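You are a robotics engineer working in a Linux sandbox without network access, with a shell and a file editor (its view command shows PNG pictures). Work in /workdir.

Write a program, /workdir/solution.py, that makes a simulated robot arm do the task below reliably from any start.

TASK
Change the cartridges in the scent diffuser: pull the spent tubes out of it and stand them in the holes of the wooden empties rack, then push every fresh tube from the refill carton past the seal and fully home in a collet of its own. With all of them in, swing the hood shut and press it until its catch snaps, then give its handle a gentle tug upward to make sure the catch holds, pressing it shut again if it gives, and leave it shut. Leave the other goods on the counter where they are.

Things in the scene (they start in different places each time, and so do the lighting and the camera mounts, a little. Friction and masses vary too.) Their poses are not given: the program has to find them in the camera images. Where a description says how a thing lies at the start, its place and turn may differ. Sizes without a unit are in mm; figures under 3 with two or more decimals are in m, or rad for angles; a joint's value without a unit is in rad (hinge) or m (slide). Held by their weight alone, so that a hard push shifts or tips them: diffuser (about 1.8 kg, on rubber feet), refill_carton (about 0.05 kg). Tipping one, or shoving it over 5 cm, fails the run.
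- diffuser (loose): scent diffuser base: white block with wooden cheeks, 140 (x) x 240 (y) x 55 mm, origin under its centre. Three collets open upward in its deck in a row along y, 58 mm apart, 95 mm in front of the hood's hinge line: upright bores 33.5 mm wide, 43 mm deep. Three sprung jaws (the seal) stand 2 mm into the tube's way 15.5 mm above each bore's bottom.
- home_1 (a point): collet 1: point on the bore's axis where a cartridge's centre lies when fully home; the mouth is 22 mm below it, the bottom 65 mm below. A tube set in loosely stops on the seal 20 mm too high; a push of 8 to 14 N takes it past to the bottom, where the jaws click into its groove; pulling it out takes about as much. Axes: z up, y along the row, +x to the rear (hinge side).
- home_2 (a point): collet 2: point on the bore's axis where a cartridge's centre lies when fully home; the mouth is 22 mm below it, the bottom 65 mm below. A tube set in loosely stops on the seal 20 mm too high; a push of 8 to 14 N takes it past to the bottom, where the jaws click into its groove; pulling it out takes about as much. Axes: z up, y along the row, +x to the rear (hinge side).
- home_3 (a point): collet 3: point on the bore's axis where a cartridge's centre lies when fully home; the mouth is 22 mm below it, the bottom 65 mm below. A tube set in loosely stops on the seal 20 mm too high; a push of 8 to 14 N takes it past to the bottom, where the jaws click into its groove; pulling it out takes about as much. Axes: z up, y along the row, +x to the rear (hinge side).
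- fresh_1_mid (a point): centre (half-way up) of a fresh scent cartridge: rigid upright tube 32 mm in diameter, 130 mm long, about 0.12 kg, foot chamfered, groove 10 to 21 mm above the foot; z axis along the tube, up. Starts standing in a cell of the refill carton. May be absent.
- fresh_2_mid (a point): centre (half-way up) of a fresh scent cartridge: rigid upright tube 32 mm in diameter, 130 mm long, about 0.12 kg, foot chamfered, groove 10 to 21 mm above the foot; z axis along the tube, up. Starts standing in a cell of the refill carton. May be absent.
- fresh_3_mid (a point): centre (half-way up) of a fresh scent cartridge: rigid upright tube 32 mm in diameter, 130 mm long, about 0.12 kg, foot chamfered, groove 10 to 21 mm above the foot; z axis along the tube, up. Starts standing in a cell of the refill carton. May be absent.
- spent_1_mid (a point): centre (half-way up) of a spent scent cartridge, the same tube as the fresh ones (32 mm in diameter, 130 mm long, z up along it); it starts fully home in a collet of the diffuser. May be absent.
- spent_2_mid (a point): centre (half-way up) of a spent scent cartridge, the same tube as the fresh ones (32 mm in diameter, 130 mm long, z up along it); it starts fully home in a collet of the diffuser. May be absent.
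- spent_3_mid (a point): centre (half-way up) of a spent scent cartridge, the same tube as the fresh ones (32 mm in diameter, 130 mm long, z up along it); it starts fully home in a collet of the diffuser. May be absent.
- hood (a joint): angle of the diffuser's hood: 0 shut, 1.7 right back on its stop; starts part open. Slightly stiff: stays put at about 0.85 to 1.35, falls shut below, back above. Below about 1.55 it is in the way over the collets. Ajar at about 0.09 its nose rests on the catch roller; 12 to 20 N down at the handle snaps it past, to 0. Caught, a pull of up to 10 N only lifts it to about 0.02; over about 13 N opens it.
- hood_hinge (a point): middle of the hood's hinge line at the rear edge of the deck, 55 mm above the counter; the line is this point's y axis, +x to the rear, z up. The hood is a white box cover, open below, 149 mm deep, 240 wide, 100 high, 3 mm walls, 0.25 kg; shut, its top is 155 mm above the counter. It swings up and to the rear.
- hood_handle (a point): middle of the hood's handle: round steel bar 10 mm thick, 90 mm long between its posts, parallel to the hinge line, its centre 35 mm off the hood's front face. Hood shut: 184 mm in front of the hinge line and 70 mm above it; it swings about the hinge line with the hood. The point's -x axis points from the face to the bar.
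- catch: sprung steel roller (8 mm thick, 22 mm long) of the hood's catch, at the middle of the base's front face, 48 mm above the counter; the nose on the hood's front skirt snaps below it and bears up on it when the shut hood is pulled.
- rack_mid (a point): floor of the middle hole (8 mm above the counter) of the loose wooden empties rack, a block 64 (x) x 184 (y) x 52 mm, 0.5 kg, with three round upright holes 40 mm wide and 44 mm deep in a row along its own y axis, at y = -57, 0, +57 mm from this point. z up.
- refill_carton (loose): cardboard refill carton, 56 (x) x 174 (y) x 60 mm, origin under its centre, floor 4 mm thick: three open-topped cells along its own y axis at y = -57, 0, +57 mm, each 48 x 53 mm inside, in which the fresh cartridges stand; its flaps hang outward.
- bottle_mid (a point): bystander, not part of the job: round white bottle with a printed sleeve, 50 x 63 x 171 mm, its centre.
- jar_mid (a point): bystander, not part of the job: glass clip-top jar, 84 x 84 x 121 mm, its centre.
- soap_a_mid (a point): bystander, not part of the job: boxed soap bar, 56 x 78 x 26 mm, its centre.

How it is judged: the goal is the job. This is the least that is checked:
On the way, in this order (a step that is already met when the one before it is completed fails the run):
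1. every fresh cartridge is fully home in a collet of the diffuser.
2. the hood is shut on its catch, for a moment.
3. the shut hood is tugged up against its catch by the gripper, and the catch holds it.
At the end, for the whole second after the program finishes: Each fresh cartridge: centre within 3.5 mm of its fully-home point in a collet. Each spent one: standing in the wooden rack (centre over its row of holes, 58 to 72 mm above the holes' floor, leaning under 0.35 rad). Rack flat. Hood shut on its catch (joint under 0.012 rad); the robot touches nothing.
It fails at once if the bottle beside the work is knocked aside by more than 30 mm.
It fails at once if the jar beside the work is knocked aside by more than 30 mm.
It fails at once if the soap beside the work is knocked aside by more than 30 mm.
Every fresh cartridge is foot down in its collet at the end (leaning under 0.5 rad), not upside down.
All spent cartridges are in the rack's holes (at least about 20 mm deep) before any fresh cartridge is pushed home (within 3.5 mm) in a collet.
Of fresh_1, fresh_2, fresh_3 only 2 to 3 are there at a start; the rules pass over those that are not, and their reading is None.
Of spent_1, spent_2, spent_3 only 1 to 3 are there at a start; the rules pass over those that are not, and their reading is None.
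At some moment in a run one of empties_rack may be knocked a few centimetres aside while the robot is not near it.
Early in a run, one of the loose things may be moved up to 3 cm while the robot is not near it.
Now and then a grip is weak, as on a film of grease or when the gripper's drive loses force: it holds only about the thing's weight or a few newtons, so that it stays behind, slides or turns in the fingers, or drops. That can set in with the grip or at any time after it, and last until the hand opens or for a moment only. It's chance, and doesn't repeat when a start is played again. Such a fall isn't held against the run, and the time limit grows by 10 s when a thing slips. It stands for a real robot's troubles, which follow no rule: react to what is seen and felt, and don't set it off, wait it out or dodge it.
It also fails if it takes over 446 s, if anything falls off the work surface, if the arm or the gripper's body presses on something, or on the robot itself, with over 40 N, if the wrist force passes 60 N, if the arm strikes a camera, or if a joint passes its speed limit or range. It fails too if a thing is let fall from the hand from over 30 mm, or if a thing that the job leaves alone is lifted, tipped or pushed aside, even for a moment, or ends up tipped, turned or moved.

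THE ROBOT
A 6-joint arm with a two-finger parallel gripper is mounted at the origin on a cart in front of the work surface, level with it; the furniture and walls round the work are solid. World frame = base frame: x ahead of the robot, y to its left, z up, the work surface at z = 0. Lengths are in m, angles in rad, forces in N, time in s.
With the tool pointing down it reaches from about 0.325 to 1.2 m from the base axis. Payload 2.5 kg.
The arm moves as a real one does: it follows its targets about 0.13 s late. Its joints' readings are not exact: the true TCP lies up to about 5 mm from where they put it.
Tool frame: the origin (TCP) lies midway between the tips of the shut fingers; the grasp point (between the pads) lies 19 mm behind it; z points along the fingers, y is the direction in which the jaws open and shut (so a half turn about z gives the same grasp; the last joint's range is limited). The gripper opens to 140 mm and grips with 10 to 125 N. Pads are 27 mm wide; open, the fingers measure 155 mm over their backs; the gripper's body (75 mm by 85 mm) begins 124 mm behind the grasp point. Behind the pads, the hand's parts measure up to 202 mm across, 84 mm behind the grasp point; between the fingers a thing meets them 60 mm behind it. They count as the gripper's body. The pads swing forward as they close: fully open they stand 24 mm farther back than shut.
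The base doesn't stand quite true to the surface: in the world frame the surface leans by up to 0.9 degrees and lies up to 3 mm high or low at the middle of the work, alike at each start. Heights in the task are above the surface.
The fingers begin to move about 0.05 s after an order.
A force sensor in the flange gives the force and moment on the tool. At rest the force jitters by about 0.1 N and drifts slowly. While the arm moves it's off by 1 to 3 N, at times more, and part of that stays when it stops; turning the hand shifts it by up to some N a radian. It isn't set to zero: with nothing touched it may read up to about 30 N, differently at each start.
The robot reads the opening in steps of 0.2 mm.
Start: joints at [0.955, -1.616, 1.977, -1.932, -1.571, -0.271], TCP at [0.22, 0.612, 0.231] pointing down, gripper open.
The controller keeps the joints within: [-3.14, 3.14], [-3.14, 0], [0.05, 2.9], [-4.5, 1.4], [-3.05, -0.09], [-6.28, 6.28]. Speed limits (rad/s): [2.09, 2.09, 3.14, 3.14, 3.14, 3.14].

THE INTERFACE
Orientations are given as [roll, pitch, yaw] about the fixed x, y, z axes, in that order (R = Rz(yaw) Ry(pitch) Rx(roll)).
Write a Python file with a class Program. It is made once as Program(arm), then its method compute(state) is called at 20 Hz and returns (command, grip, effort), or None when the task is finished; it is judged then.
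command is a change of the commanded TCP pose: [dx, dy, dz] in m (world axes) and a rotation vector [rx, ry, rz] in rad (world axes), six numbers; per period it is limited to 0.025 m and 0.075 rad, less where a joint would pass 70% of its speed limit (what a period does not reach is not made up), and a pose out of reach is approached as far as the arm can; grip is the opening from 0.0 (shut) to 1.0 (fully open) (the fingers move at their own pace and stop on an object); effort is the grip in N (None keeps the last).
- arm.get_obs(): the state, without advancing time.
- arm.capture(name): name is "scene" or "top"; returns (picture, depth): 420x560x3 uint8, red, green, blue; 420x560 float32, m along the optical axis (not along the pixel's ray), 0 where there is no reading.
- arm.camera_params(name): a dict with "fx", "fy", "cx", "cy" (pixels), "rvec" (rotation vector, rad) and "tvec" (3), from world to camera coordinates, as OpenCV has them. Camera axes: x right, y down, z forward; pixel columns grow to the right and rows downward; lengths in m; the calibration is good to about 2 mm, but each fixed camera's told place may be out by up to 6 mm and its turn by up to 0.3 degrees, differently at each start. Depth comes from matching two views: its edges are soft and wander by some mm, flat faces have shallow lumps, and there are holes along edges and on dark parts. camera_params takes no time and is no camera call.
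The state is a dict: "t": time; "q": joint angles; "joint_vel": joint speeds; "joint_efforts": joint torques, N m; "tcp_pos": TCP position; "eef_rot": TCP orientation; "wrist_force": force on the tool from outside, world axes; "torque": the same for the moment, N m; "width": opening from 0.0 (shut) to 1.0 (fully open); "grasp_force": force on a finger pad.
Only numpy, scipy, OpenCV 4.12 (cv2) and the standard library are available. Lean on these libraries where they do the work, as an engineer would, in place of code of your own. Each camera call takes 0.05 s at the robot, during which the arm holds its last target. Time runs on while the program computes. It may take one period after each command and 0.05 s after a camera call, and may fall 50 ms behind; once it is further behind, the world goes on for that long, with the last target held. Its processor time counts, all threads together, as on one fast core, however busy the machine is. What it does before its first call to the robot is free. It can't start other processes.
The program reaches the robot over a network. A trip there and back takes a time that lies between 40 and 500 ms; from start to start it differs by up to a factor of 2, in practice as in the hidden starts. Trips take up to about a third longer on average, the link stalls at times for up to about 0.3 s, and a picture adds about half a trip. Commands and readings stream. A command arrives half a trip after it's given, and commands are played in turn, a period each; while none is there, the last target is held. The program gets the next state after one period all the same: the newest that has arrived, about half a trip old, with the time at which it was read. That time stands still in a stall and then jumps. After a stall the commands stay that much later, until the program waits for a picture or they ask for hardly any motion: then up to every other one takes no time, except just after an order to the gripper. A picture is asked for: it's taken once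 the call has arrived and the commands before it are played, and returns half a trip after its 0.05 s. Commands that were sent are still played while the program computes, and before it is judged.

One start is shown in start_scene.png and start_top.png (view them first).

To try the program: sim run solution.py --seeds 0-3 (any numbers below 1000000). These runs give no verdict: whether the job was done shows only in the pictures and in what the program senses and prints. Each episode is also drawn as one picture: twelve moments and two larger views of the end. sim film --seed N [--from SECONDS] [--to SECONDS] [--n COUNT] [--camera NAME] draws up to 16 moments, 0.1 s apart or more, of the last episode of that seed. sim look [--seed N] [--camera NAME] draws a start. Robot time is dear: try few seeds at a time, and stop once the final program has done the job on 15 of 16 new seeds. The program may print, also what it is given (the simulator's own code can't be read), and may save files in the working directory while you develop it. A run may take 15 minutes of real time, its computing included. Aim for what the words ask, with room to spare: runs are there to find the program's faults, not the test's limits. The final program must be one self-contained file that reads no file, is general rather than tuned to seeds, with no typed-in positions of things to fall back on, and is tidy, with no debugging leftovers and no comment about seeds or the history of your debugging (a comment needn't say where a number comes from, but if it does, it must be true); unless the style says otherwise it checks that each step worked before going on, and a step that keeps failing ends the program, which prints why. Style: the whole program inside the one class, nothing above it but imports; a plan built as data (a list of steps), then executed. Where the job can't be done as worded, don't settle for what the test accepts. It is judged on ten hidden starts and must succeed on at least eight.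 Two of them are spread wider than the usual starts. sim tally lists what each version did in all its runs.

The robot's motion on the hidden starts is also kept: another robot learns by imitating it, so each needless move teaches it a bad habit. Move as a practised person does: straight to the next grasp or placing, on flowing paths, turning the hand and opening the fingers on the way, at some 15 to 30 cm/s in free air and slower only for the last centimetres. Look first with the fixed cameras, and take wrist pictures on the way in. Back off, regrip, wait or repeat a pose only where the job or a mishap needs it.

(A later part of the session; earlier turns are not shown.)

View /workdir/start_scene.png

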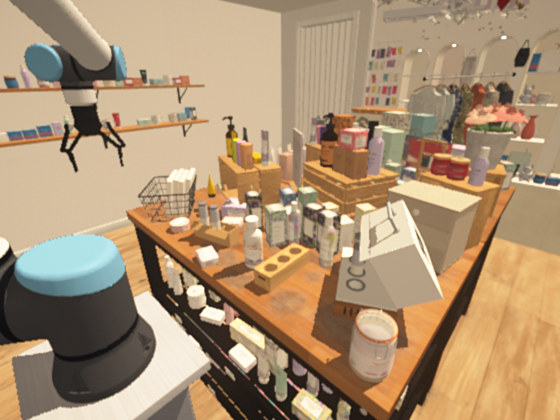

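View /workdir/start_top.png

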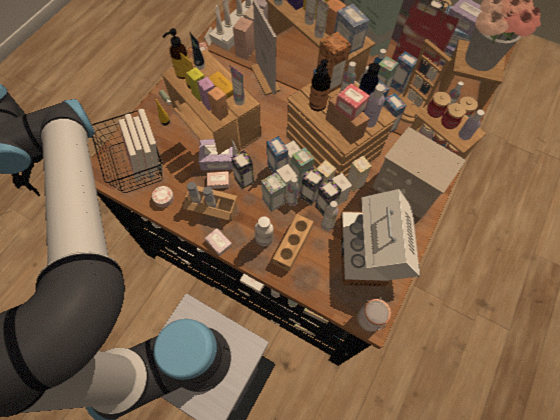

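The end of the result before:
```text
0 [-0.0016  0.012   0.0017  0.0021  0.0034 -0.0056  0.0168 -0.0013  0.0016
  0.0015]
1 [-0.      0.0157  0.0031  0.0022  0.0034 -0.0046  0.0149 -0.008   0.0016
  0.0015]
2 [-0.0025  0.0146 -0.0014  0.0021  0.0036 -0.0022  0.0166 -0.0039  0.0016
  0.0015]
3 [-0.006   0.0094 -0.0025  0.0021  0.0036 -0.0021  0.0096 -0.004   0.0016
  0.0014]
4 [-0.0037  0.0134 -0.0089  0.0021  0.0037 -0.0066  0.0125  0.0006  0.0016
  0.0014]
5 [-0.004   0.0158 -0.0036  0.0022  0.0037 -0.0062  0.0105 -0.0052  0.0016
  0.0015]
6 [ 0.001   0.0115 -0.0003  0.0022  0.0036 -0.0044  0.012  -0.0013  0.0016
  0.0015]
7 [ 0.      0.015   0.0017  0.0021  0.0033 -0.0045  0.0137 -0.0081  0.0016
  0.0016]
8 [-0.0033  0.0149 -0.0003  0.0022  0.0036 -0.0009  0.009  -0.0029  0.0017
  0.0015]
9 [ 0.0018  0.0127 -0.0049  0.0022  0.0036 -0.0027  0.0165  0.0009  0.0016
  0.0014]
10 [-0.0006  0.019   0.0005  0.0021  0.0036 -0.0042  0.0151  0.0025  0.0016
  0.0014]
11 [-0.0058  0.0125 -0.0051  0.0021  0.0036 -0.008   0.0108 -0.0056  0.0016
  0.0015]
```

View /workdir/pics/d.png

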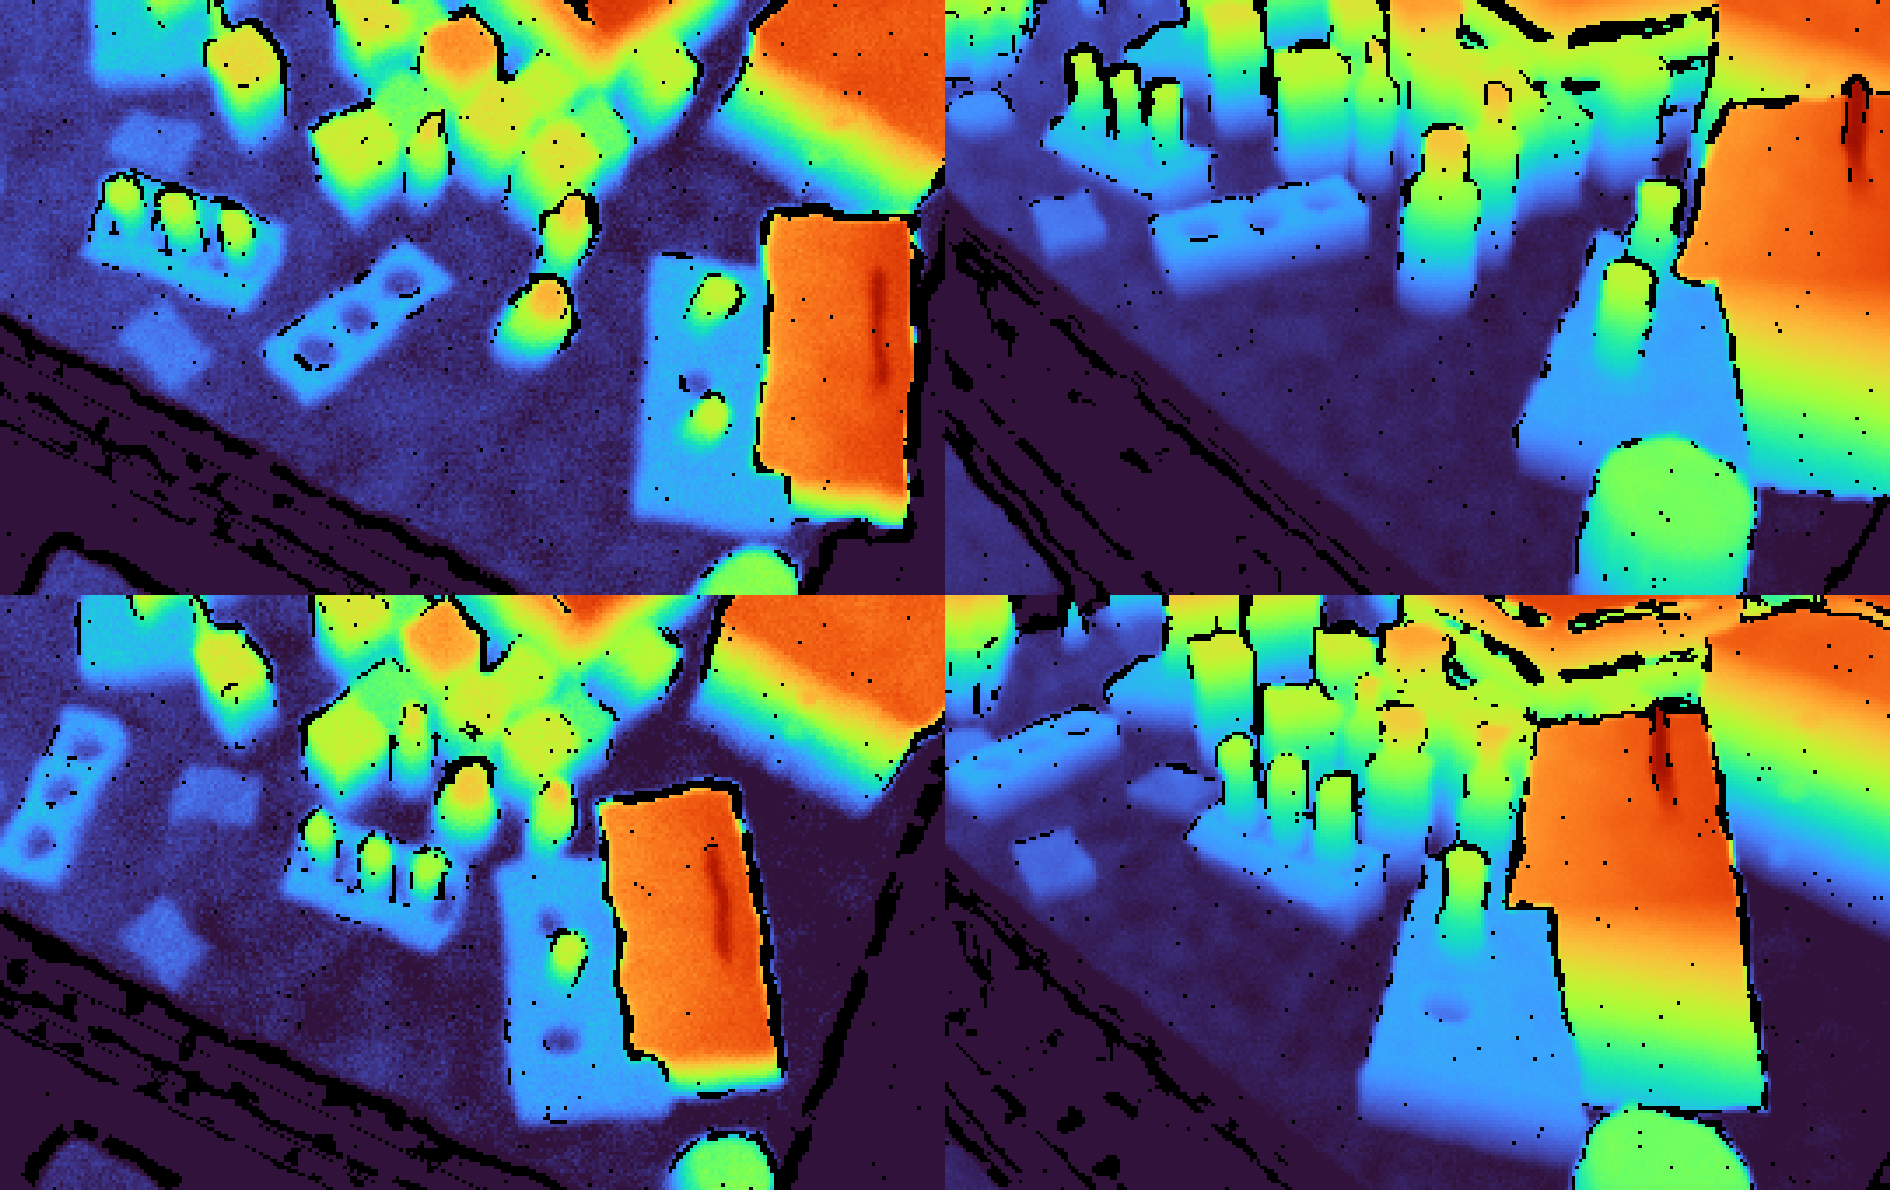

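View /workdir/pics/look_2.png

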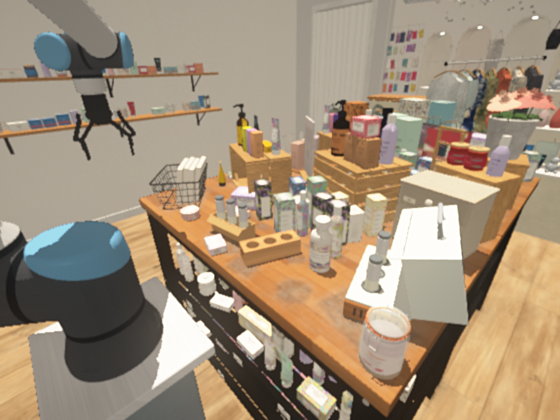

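```bash
cd /workdir; cat > per.py <<'E'
import numpy as np, cv2, pickle, time
from types import SimpleNamespace as NS
from scipy.spatial.transform import Rotation as Rot
from scipy import ndimage
def make(p):
    R=cv2.Rodrigues(np.array(p['rvec'],float))[0]
    v,u=np.mgrid[:420,:560]
    rays=np.stack([(u-p['cx'])/p['fx'],(v-p['cy'])/p['fy'],np.ones(u.shape)],-1)
    return NS(K=np.array([[p['fx'],0,p['cx']],[0,p['fy'],p['cy']],[0,0,1]]),R=R,eye=-R.T@p['tvec'],rays=rays)
def cloud(c,dep): return (c.rays*dep[...,None])@c.R+c.eye
def level(c,dep):
    Q=cloud(c,dep)[dep>0];Q=Q[(abs(Q[:,2])<.025)&(Q[:,0]>.3)&(np.hypot(Q[:,0],Q[:,1])<.9)]
    mid=Q.mean(0)
    A=np.c_[Q[:,:2]-[.5,0],np.ones(len(Q))];m=np.ones(len(Q),bool)
    for t in(.01,.006,.004,.004):
        k=np.linalg.lstsq(A[m],Q[m,2],rcond=None)[0];m=abs(Q[:,2]-A@k)<t
    T=Rot.from_rotvec([k[1],-k[0],0]).as_matrix()
    c.eye=T.T@(c.eye-[.5,0,k[2]])+[.5,0,0];c.R=c.R@T
    return k
def proj(c,P):
    X=(P-c.eye)@(c.K@c.R).T
    return X[...,:2]/X[...,2:],X[...,2]
def load(s):
    d=pickle.load(open(f'data/s{s}.pkl','rb'));V=[]
    for n in('top','scene'):
        c=make(d[n+'_p']);c.rgb,c.dep=d[n][0];level(c,c.dep);V.append(c)
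        c.h=np.where(c.dep>0,cloud(c,c.dep)[...,2],np.nan).astype(np.float32)
    return V
def slab(c,img,z,x0=.28,x1=.9,y0=-.6,y1=.6,res=.003,interp=cv2.INTER_NEAREST):
    X,Y=np.meshgrid(np.arange(x0,x1,res),np.arange(y0,y1,res),indexing='ij')
    uv=proj(c,np.stack([X,Y,np.full(X.shape,z)],-1))[0].astype(np.float32)
    return cv2.remap(img,uv,None,interp)
if __name__=='__main__':
    rows=[]
    for s,(x,y) in((10,(.5,-.3)),(5,(.5,-.27)),(0,(.54,-.3))):
        V=load(s)
        rows.append(np.hstack([slab(c,c.rgb,z,x-.12,x+.1199,y-.1,y+.0999,.0004,cv2.INTER_CUBIC)[::-1,::-1,::-1] for z in(.055,.142) for c in V]))
    cv2.imwrite('pics/d.png',np.vstack(rows))
E
python3 per.py
```

View /workdir/pics/d.png

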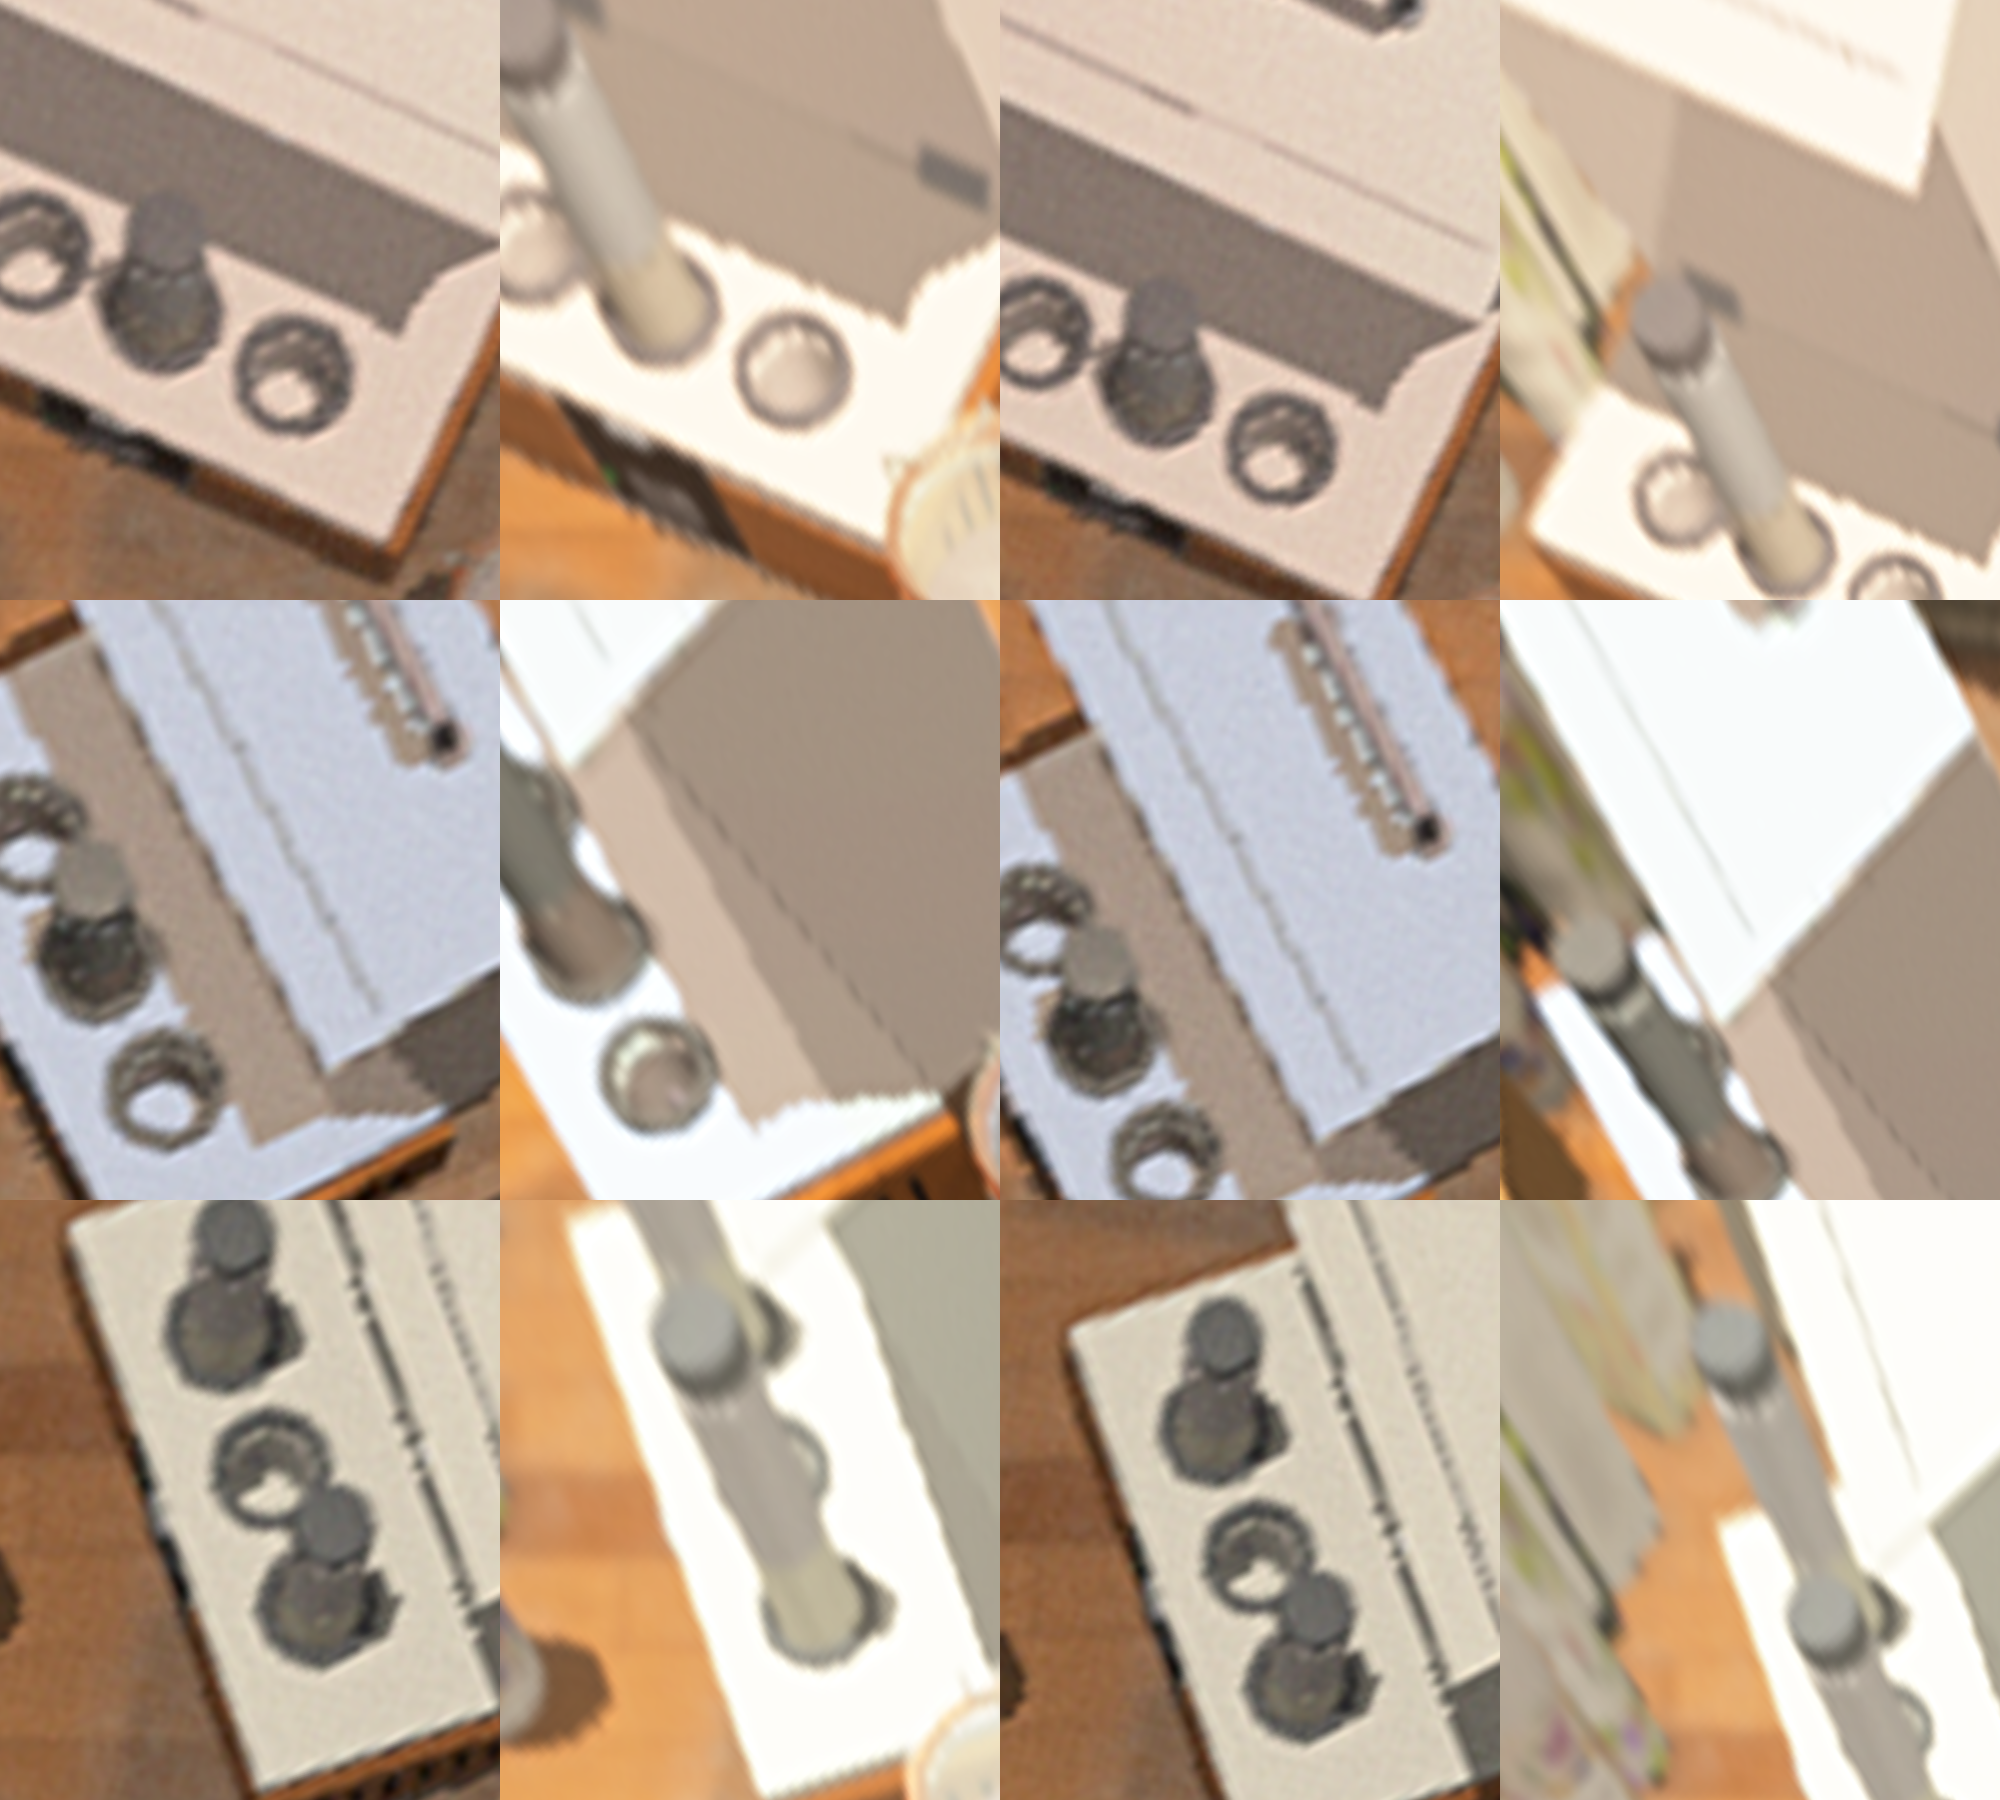

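```bash
cd /workdir; cat > per2.py <<'E'
from per import *
RES=.003
GX,GY=np.meshgrid(np.arange(.25,.95,RES),np.arange(-.65,.65,RES),indexing='ij')
def layer(c,z):
    uv=proj(c,np.stack([GX,GY,np.full(GX.shape,z)],-1))[0].astype(np.float32)
    h=cv2.remap(c.h,uv,None,cv2.INTER_NEAREST,borderValue=np.nan)
    return (abs(h-z)<.008).astype(np.float32)-(h<z-.012)
def match(S,shape,yaws,half):
    n=int(half/RES);X,Y=np.mgrid[-n:n+1,-n:n+1]*RES;out=[]
    for a in yaws:
        parts=shape(X*np.cos(a)+Y*np.sin(a),Y*np.cos(a)-X*np.sin(a))
        T=sum(w*m/m.sum() for w,m in parts).astype(np.float32)
        r=cv2.filter2D(S,-1,T,borderType=cv2.BORDER_CONSTANT);i=np.unravel_index(r.argmax(),r.shape)
        out.append((r[i],GX[i],GY[i],a))
    return sorted(out,reverse=True)
def rack_shape(x,y):
    d=np.maximum(abs(x)-.032,abs(y)-.092);r=np.hypot(x,np.minimum(abs(y),abs(abs(y)-.057)))
    return [(.4,(d<-.002)&(r>.022)),(-.3,r<.013),(-.3,(d>.005)&(d<.016))]
def deck_shape(x,y):
    d=np.maximum(abs(x)-.07,abs(y)-.12);r=np.hypot(x+.025,np.minimum(abs(y),abs(abs(y)-.058)))
    return [(.6,(d<-.003)&(r>.022)&(x<0)),(-.4,(d>.005)&(d<.016)&(x<0))]
def place(p,P):
    c,s=np.cos(p[2]),np.sin(p[2]);return P@np.array([[c,s,0],[-s,c,0],[0,0,1]])+[p[0],p[1],0]
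def hood(th,f,y,u):
    f,y,u=np.broadcast_arrays(f,y,u)
    return np.stack([.07-f*np.cos(th)+u*np.sin(th),y,.055+f*np.sin(th)+u*np.cos(th)],-1).reshape(-1,3)
def gap(c,P):
    uv,z=proj(c,P);u=np.clip(np.rint(uv[...,0]).astype(int),0,559);v=np.clip(np.rint(uv[...,1]).astype(int),0,419)
    d=c.dep[v,u];return np.where(d>0,d-z,np.nan)
def hood_fit(V,p):
    ths=np.arange(-.04,1.76,.01);y,u=np.meshgrid(np.linspace(-.105,.105,10),np.linspace(.01,.09,6))
    P=place(p,np.concatenate([hood(t,.149,y,u) for t in ths])).reshape(len(ths),-1,3)
    sc=0
    for c in V:
        g=gap(c,P);sc=sc+(np.nan_to_num(np.exp(-(g/.008)**2))-(g>.02)).mean(1)/len(V)
    return sc.max(),ths[sc.argmax()]
def circle(x,y,z,r,n=32):
    a=np.arange(n)*2*np.pi/n;return np.c_[x+r*np.cos(a),y+r*np.sin(a),np.full(n,z),-np.sin(a),np.cos(a),0*a]
def line(a,b):
    a,b=np.array(a),np.array(b);L=np.linalg.norm(b-a);n=int(L/.004)
    return np.c_[np.linspace(a,b,n+2)[1:-1],np.tile((b-a)/L,(n,1))]
def rect(x0,x1,y,z): 
    C=[(x0,-y,z),(x0,y,z),(x1,y,z),(x1,-y,z)];return np.vstack([line(C[i-1],C[i]) for i in range(4)])
def grad(c):
    im=cv2.resize(np.sqrt(c.rgb.astype(np.float32)+8),None,fx=3,fy=3,interpolation=cv2.INTER_CUBIC)
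    im=cv2.GaussianBlur(im,(0,0),1.3)
    c.g=[cv2.Sobel(im,-1,1,0,scale=3/8),cv2.Sobel(im,-1,0,1,scale=3/8)]
def edgefit(c,E,p,span=.008,aspan=.06):
    p=np.array(p,float);P=place(p,E[:,:3]);keep=~(gap(c,P)<-.025);E=E[keep]
    P=P[keep];t=proj(c,place(p,E[:,:3]+.001*E[:,3:]))[0]-proj(c,P)[0];t/=np.linalg.norm(t,axis=1,keepdims=True)
    t=t.astype(np.float32)
    for k in range(4):
        n=4 if k==0 else 2
        G=np.stack(np.meshgrid(*[np.linspace(-s,s,2*n+1) if s else [0] for s in (span,span,aspan)]),-1).reshape(-1,3)+p
        cs,sn=np.cos(G[:,2:]),np.sin(G[:,2:])
        Q=np.stack(np.broadcast_arrays(G[:,:1]+cs*E[:,0]-sn*E[:,1],G[:,1:2]+sn*E[:,0]+cs*E[:,1],E[:,2]),-1)
        uv=(proj(c,Q)[0]*3+1).astype(np.float32)
        gx,gy=[cv2.remap(g,uv,None,cv2.INTER_LINEAR) for g in c.g]
        m=np.linalg.norm(gx*t[:,1:]-gy*t[:,:1],axis=-1)
        sc=(m/(m+2)).mean(1);p=G[sc.argmax()];span/=n*1.0;aspan/=n*1.0
    return p,sc.max(),keep.mean()
RACK=np.vstack([rect(-.032,.032,.092,.052)]+[circle(0,y,.052,.02) for y in(-.057,0,.057)])
def DECK(r=.0235): return np.vstack([rect(-.07,.07,.12,.055)]+[circle(-.025,y,.055,r) for y in(-.058,0,.058)])
def draw(c,im,P,col,f,o):
    for u,v in proj(c,P)[0]: cv2.circle(im,(int((u-o[0]+.5)*f),int((v-o[1]+.5)*f)),1,col,-1)
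if __name__=='__main__':
  np.set_printoptions(precision=4,suppress=True,linewidth=200)
  ims=[]
  for s in range(12):
    V=load(s);t0=time.process_time();[grad(c) for c in V];top=V[0]
    S=layer(top,.054)
    R=match(S,rack_shape,np.arange(0,np.pi,.07),.12)
    D=match(S,deck_shape,np.arange(0,2*np.pi,.07),.16)
    D2=sorted([(d[0]+hood_fit(V,d[1:])[0],*d) for d in D[:12]],reverse=True)
    pr=[edgefit(c,RACK,R[0][1:],.012) for c in V];pd=[edgefit(c,DECK(),D2[0][2:],.012) for c in V]
    print(s,'rack',np.array(R[0]),pr[0][0]-R[0][1:],pr[1][0]-pr[0][0],np.array([pr[0][1],pr[1][1]]))
    print('  diff',np.array(D2[0]),pd[0][0]-D2[0][2:],pd[1][0]-pd[0][0],np.array([pd[0][1],pd[1][1]]),np.array([hood_fit([c],p[0]) for c,p in zip(V,pd)]).ravel(),'%.2f'%(time.process_time()-t0))
    T=layer(top,.133);n=12;X,Y=np.mgrid[-n:n+1,-n:n+1]*RES;r=np.hypot(X,Y)
    a=r<.011;b=(r>.022)&(r<.034)
    sc=cv2.filter2D(T,-1,(.5*a/a.sum()-.5*b/b.sum()).astype(np.float32))
    pk=np.argwhere((sc==ndimage.maximum_filter(sc,11))&(sc>.45))
    print('  ',[(round(float(GX[i,j]),3),round(float(GY[i,j]),3),round(float(sc[i,j]),2)) for i,j in pk])
    im=cv2.resize(top.rgb[150:320,170:440,::-1],None,fx=3,fy=3,interpolation=cv2.INTER_CUBIC)
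    draw(top,im,place(pr[0][0],RACK[:,:3]),(0,255,0),3,(170,150));draw(top,im,place(pd[0][0],DECK()[:,:3]),(0,0,255),3,(170,150))
    for i,j in pk: draw(top,im,circle(GX[i,j],GY[i,j],.134,.016)[:,:3],(255,255,0),3,(170,150))
    ims.append(im)
  cv2.imwrite('pics/d.png',np.vstack([np.hstack(ims[i:i+3]) for i in range(0,12,3)]))
E
python3 per2.py
```

View /workdir/pics/d.png

```text
0 rack [0.7589 0.46   0.004  1.19  ] [ 0.0034 -0.0011  0.0019] [-0.003   0.0011  0.    ] [0.5313 0.5295]
  diff [ 1.5415  0.811   0.559  -0.332   5.04  ] [ 0.0004  0.0004 -0.0019] [-0.0019 -0.0004  0.0038] [0.6887 0.5511] [0.7262 1.27   0.7525 1.29  ] 1.37
   [(0.439, 0.241, 0.75), (0.439, 0.544, 0.5), (0.451, 0.19, 0.88), (0.457, 0.13, 0.87), (0.502, -0.329, 0.78), (0.508, -0.146, 0.56), (0.568, 0.061, 0.56), (0.58, 0.1, 0.58), (0.592, -0.143, 0.64), (0.592, 0.052, 0.52), (0.592, 0.199, 0.52), (0.604, -0.29, 0.88), (0.616, 0.013, 0.73), (0.616, 0.07, 0.53), (0.637, -0.116, 0.52), (0.649, 0.331, 0.57), (0.694, 0.307, 0.48), (0.697, 0.304, 0.48), (0.733, 0.1, 0.47), (0.736, -0.047, 0.47), (0.784, -0.164, 0.59), (0.796, -0.401, 0.5), (0.799, 0.001, 0.49)]
1 rack [0.8224 0.481  0.238  0.28  ] [ 0.0038 -0.0011  0.0281] [ 0.0116  0.0004 -0.0038] [0.5777 0.4784]
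  diff [ 1.3059  0.7299  0.562  -0.272   5.11  ] [ 0.0007 -0.0023 -0.0244] [ 0.0086 -0.0071 -0.0019] [0.6594 0.4565] [0.7904 1.02   0.7528 1.    ] 1.20
   [(0.394, 0.481, 0.47), (0.427, 0.547, 0.48), (0.433, -0.035, 0.46), (0.457, 0.508, 0.46), (0.496, -0.269, 0.5), (0.523, -0.086, 0.76), (0.541, -0.041, 0.83), (0.55, -0.248, 0.48), (0.556, 0.073, 0.57), (0.559, 0.07, 0.57), (0.583, -0.134, 0.65), (0.583, 0.202, 0.51), (0.586, 0.055, 0.5), (0.598, -0.227, 0.46), (0.61, 0.088, 0.58), (0.613, 0.025, 0.5), (0.643, 0.334, 0.57), (0.67, 0.013, 0.5), (0.688, 0.118, 0.59), (0.727, -0.035, 0.49), (0.778, -0.155, 0.64), (0.787, 0.274, 0.47)]
2 rack [0.8179 0.457  0.265  0.77  ] [0.0075 0.0041 0.0112] [-0.0101  0.0015 -0.0075] [0.671  0.5202]
  diff [ 1.5099  0.7584  0.565  -0.353   4.9   ] [ 0.0056  0.     -0.0225] [-0.0082  0.0045  0.0056] [0.6903 0.5431] [0.7975 1.18   0.7933 1.19  ] 1.14
   [(0.424, -0.092, 0.7), (0.424, -0.089, 0.7), (0.442, 0.547, 0.51), (0.448, -0.044, 0.9), (0.466, 0.013, 0.81), (0.505, -0.335, 0.83), (0.556, -0.056, 0.53), (0.571, 0.064, 0.56), (0.586, 0.094, 0.48), (0.589, 0.205, 0.56), (0.595, -0.146, 0.74), (0.601, 0.055, 0.48), (0.619, -0.317, 0.8), (0.625, 0.019, 0.64), (0.628, 0.082, 0.58), (0.652, 0.337, 0.57), (0.664, -0.059, 0.46), (0.682, 0.007, 0.48), (0.697, 0.112, 0.6), (0.745, 0.295, 0.49), (0.772, -0.095, 0.46), (0.79, -0.158, 0.61), (0.802, -0.413, 0.48)]
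3 rack [0.833 0.439 0.055 2.52 ] [ 0.0022 -0.0008  0.0412] [-0.0015  0.0038  0.0019] [0.5671 0.5792]
  diff [ 1.6018  0.7992  0.478  -0.263   5.39  ] [0.0026 0.0007 0.0019] [0.     0.0056 0.0038] [0.6881 0.6198] [0.8052 1.05   0.8141 1.04  ] 1.18
   [(0.412, -0.278, 0.57), (0.433, 0.541, 0.53), (0.442, 0.319, 0.89), (0.463, -0.242, 0.5), (0.463, 0.271, 0.86), (0.49, 0.217, 0.84), (0.502, -0.206, 0.61), (0.502, 0.505, 0.46), (0.532, -0.074, 0.53), (0.559, 0.064, 0.52), (0.589, -0.152, 0.62), (0.616, 0.01, 0.57), (0.616, 0.067, 0.58), (0.631, -0.122, 0.47), (0.646, -0.032, 0.48), (0.649, 0.325, 0.55), (0.652, -0.068, 0.48), (0.688, 0.112, 0.59), (0.784, -0.164, 0.58), (0.793, -0.011, 0.46), (0.808, -0.173, 0.48)]
4 rack [0.7985 0.442  0.01   3.08  ] [ 0.0049  0.0019 -0.0281] [-0.003  -0.0034  0.0075] [0.5642 0.5686]
  diff [ 1.5766  0.8241  0.511  -0.269   5.67  ] [ 0.0015  0.     -0.0319] [-0.0007  0.0004  0.0113] [0.6775 0.5203] [0.7939 1.16   0.7738 1.2   ] 1.19
   [(0.433, 0.544, 0.56), (0.439, 0.352, 0.71), (0.451, -0.296, 0.74), (0.451, 0.238, 0.78), (0.46, 0.508, 0.46), (0.493, -0.254, 0.85), (0.523, -0.206, 0.91), (0.529, -0.038, 0.56), (0.556, 0.064, 0.55), (0.574, 0.097, 0.53), (0.583, 0.202, 0.51), (0.586, -0.143, 0.69), (0.589, 0.046, 0.52), (0.61, 0.01, 0.53), (0.61, 0.076, 0.51), (0.625, -0.119, 0.52), (0.643, 0.331, 0.56), (0.685, 0.118, 0.49), (0.775, -0.161, 0.62), (0.799, 0.265, 0.46)]
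5 rack [0.7781 0.436  0.322  1.68  ] [0.003  0.0038 0.0169] [0.     0.0037 0.0131] [0.5731 0.5799]
  diff [ 1.6145  0.8401  0.481  -0.233   5.18  ] [0.0049 0.003  0.0206] [0.0049 0.0026 0.0075] [0.6732 0.5734] [0.8127 1.29   0.7943 1.3   ] 1.22
   [(0.433, 0.538, 0.47), (0.463, 0.505, 0.46), (0.469, -0.209, 0.72), (0.484, -0.011, 0.9), (0.484, 0.049, 0.81), (0.493, -0.059, 0.87), (0.556, 0.061, 0.5), (0.568, -0.074, 0.5), (0.577, 0.094, 0.55), (0.586, 0.19, 0.48), (0.589, -0.143, 0.72), (0.607, 0.064, 0.5), (0.607, 0.07, 0.5), (0.61, 0.01, 0.56), (0.643, 0.328, 0.49), (0.688, 0.121, 0.48), (0.778, -0.161, 0.56), (0.79, -0.407, 0.47), (0.814, -0.251, 0.51)]
6 rack [ 0.7423  0.436  -0.062   2.52  ] [0.0022 0.0004 0.0075] [0.0019 0.0041 0.0038] [0.5214 0.5409]
  diff [ 1.5215  0.7779  0.493  -0.248   5.32  ] [ 0.0067 -0.0023 -0.0225] [0.003  0.0045 0.    ] [0.6266 0.5299] [0.7941 1.04   0.7479 1.05  ] 1.16
   [(0.43, 0.541, 0.58), (0.499, 0.118, 0.78), (0.508, 0.238, 0.69), (0.526, -0.197, 0.48), (0.559, 0.064, 0.56), (0.565, -0.056, 0.55), (0.586, 0.103, 0.48), (0.586, 0.196, 0.56), (0.589, -0.137, 0.54), (0.598, 0.052, 0.57), (0.616, 0.013, 0.55), (0.619, 0.082, 0.58), (0.637, -0.116, 0.45), (0.643, 0.328, 0.5), (0.691, 0.112, 0.57), (0.697, 0.304, 0.49), (0.748, 0.289, 0.48), (0.781, -0.155, 0.56), (0.808, -0.17, 0.45), (0.838, 0.1, 0.46)]
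7 rack [0.8009 0.445  0.223  1.05  ] [ 0.0053  0.0053 -0.0019] [ 0.0015  0.0049 -0.0113] [0.5681 0.5357]
  diff [ 1.6006  0.805   0.541  -0.332   5.32  ] [0.0053 0.0004 0.0412] [0.0019 0.0026 0.0112] [0.6956 0.564 ] [0.7979 1.07   0.7677 1.1   ] 1.12
   [(0.433, 0.541, 0.53), (0.436, 0.106, 0.73), (0.46, 0.505, 0.54), (0.475, 0.058, 0.88), (0.481, -0.344, 0.72), (0.496, 0.007, 0.84), (0.523, -0.311, 0.66), (0.562, 0.064, 0.66), (0.565, -0.05, 0.48), (0.571, -0.275, 0.76), (0.583, 0.1, 0.51), (0.583, 0.202, 0.54), (0.586, -0.143, 0.73), (0.595, 0.049, 0.57), (0.616, 0.082, 0.54), (0.622, 0.013, 0.6), (0.631, -0.119, 0.46), (0.643, 0.331, 0.61), (0.676, 0.007, 0.48), (0.691, 0.115, 0.51), (0.742, 0.295, 0.46), (0.778, -0.158, 0.64), (0.778, 0.277, 0.49), (0.796, -0.386, 0.46), (0.802, -0.335, 0.49), (0.808, -0.17, 0.52), (0.817, -0.245, 0.46)]
8 rack [0.6764 0.418  0.055  1.82  ] [0.0022 0.0019 0.0263] [0.0045 0.0023 0.0019] [0.5632 0.5438]
  diff [ 1.611   0.8279  0.472  -0.239   5.53  ] [ 0.0019  0.0008 -0.0075] [ 0.0045  0.0023 -0.0038] [0.6551 0.5506] [0.8052 1.05   0.7696 1.04  ] 1.09
   [(0.43, 0.538, 0.49), (0.433, 0.268, 0.82), (0.451, -0.221, 0.47), (0.454, 0.217, 0.8), (0.46, 0.502, 0.51), (0.487, -0.176, 0.62), (0.556, -0.074, 0.52), (0.559, 0.061, 0.56), (0.583, 0.199, 0.47), (0.595, 0.046, 0.6), (0.61, 0.079, 0.51), (0.619, 0.01, 0.69), (0.64, 0.328, 0.56), (0.676, 0.01, 0.46), (0.694, 0.115, 0.51), (0.784, -0.164, 0.55), (0.811, -0.17, 0.54), (0.814, -0.245, 0.6)]
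9 rack [0.7937 0.466  0.013  2.8   ] [0.0053 0.0015 0.0394] [-0.0131 -0.0007 -0.0037] [0.594  0.5781]
  diff [ 1.5218  0.7978  0.562  -0.281   5.04  ] [ 0.0038 -0.0019  0.015 ] [-0.0124  0.0007  0.0131] [0.6732 0.5679] [0.766  1.07   0.7852 1.08  ] 1.17
   [(0.439, 0.544, 0.59), (0.451, 0.328, 0.89), (0.46, 0.268, 0.83), (0.493, -0.275, 0.65), (0.505, 0.511, 0.45), (0.547, -0.071, 0.5), (0.553, -0.26, 0.59), (0.577, 0.061, 0.6), (0.592, 0.094, 0.48), (0.592, 0.202, 0.58), (0.601, -0.143, 0.73), (0.622, 0.085, 0.64), (0.625, 0.016, 0.69), (0.643, -0.116, 0.5), (0.652, 0.334, 0.55), (0.703, 0.118, 0.58), (0.751, 0.289, 0.47), (0.793, -0.155, 0.59), (0.805, -0.401, 0.47)]
10 rack [ 0.7654  0.427  -0.029   2.66  ] [ 0.0023 -0.0004  0.0206] [ 0.0004 -0.0019 -0.0038] [0.5026 0.4566]
  diff [ 1.7231  0.927   0.514  -0.275   5.81  ] [ 0.0019 -0.0007  0.0281] [ 0.0011 -0.     -0.0056] [0.6755 0.4452] [0.7704 1.25   0.8882 1.26  ] 1.07
   [(0.433, 0.544, 0.46), (0.445, 0.307, 0.85), (0.454, 0.199, 0.85), (0.454, 0.253, 0.85), (0.46, 0.505, 0.5), (0.493, -0.263, 0.97), (0.562, 0.073, 0.62), (0.574, -0.071, 0.58), (0.589, -0.14, 0.74), (0.592, 0.052, 0.58), (0.607, 0.187, 0.46), (0.619, 0.016, 0.57), (0.619, 0.079, 0.55), (0.643, 0.331, 0.56), (0.679, 0.007, 0.45), (0.724, -0.062, 0.48), (0.781, -0.155, 0.6), (0.781, -0.152, 0.6), (0.823, -0.23, 0.48)]
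11 rack [ 0.8014  0.409  -0.038   2.94  ] [0.003  0.0011 0.0487] [ 0.0026 -0.0004  0.0019] [0.6262 0.5405]
  diff [ 1.4075  0.7329  0.544  -0.311   4.83  ] [ 0.0045 -0.0019 -0.0394] [ 0.0004 -0.0004 -0.0113] [0.6277 0.5345] [0.8008 1.03   0.6821 1.06  ] 1.15
   [(0.421, 0.544, 0.48), (0.454, 0.502, 0.53), (0.487, -0.29, 0.47), (0.49, 0.163, 0.91), (0.49, 0.271, 0.81), (0.544, -0.284, 0.47), (0.553, 0.061, 0.64), (0.556, -0.059, 0.57), (0.577, 0.199, 0.57), (0.583, -0.143, 0.76), (0.583, 0.046, 0.49), (0.583, 0.049, 0.49), (0.598, 0.244, 0.46), (0.607, 0.01, 0.69), (0.61, 0.079, 0.6), (0.637, 0.325, 0.62), (0.685, 0.112, 0.52), (0.748, -0.074, 0.48), (0.784, -0.17, 0.57), (0.79, -0.173, 0.57), (0.793, -0.359, 0.46), (0.793, 0.265, 0.47), (0.811, -0.23, 0.46)]
```

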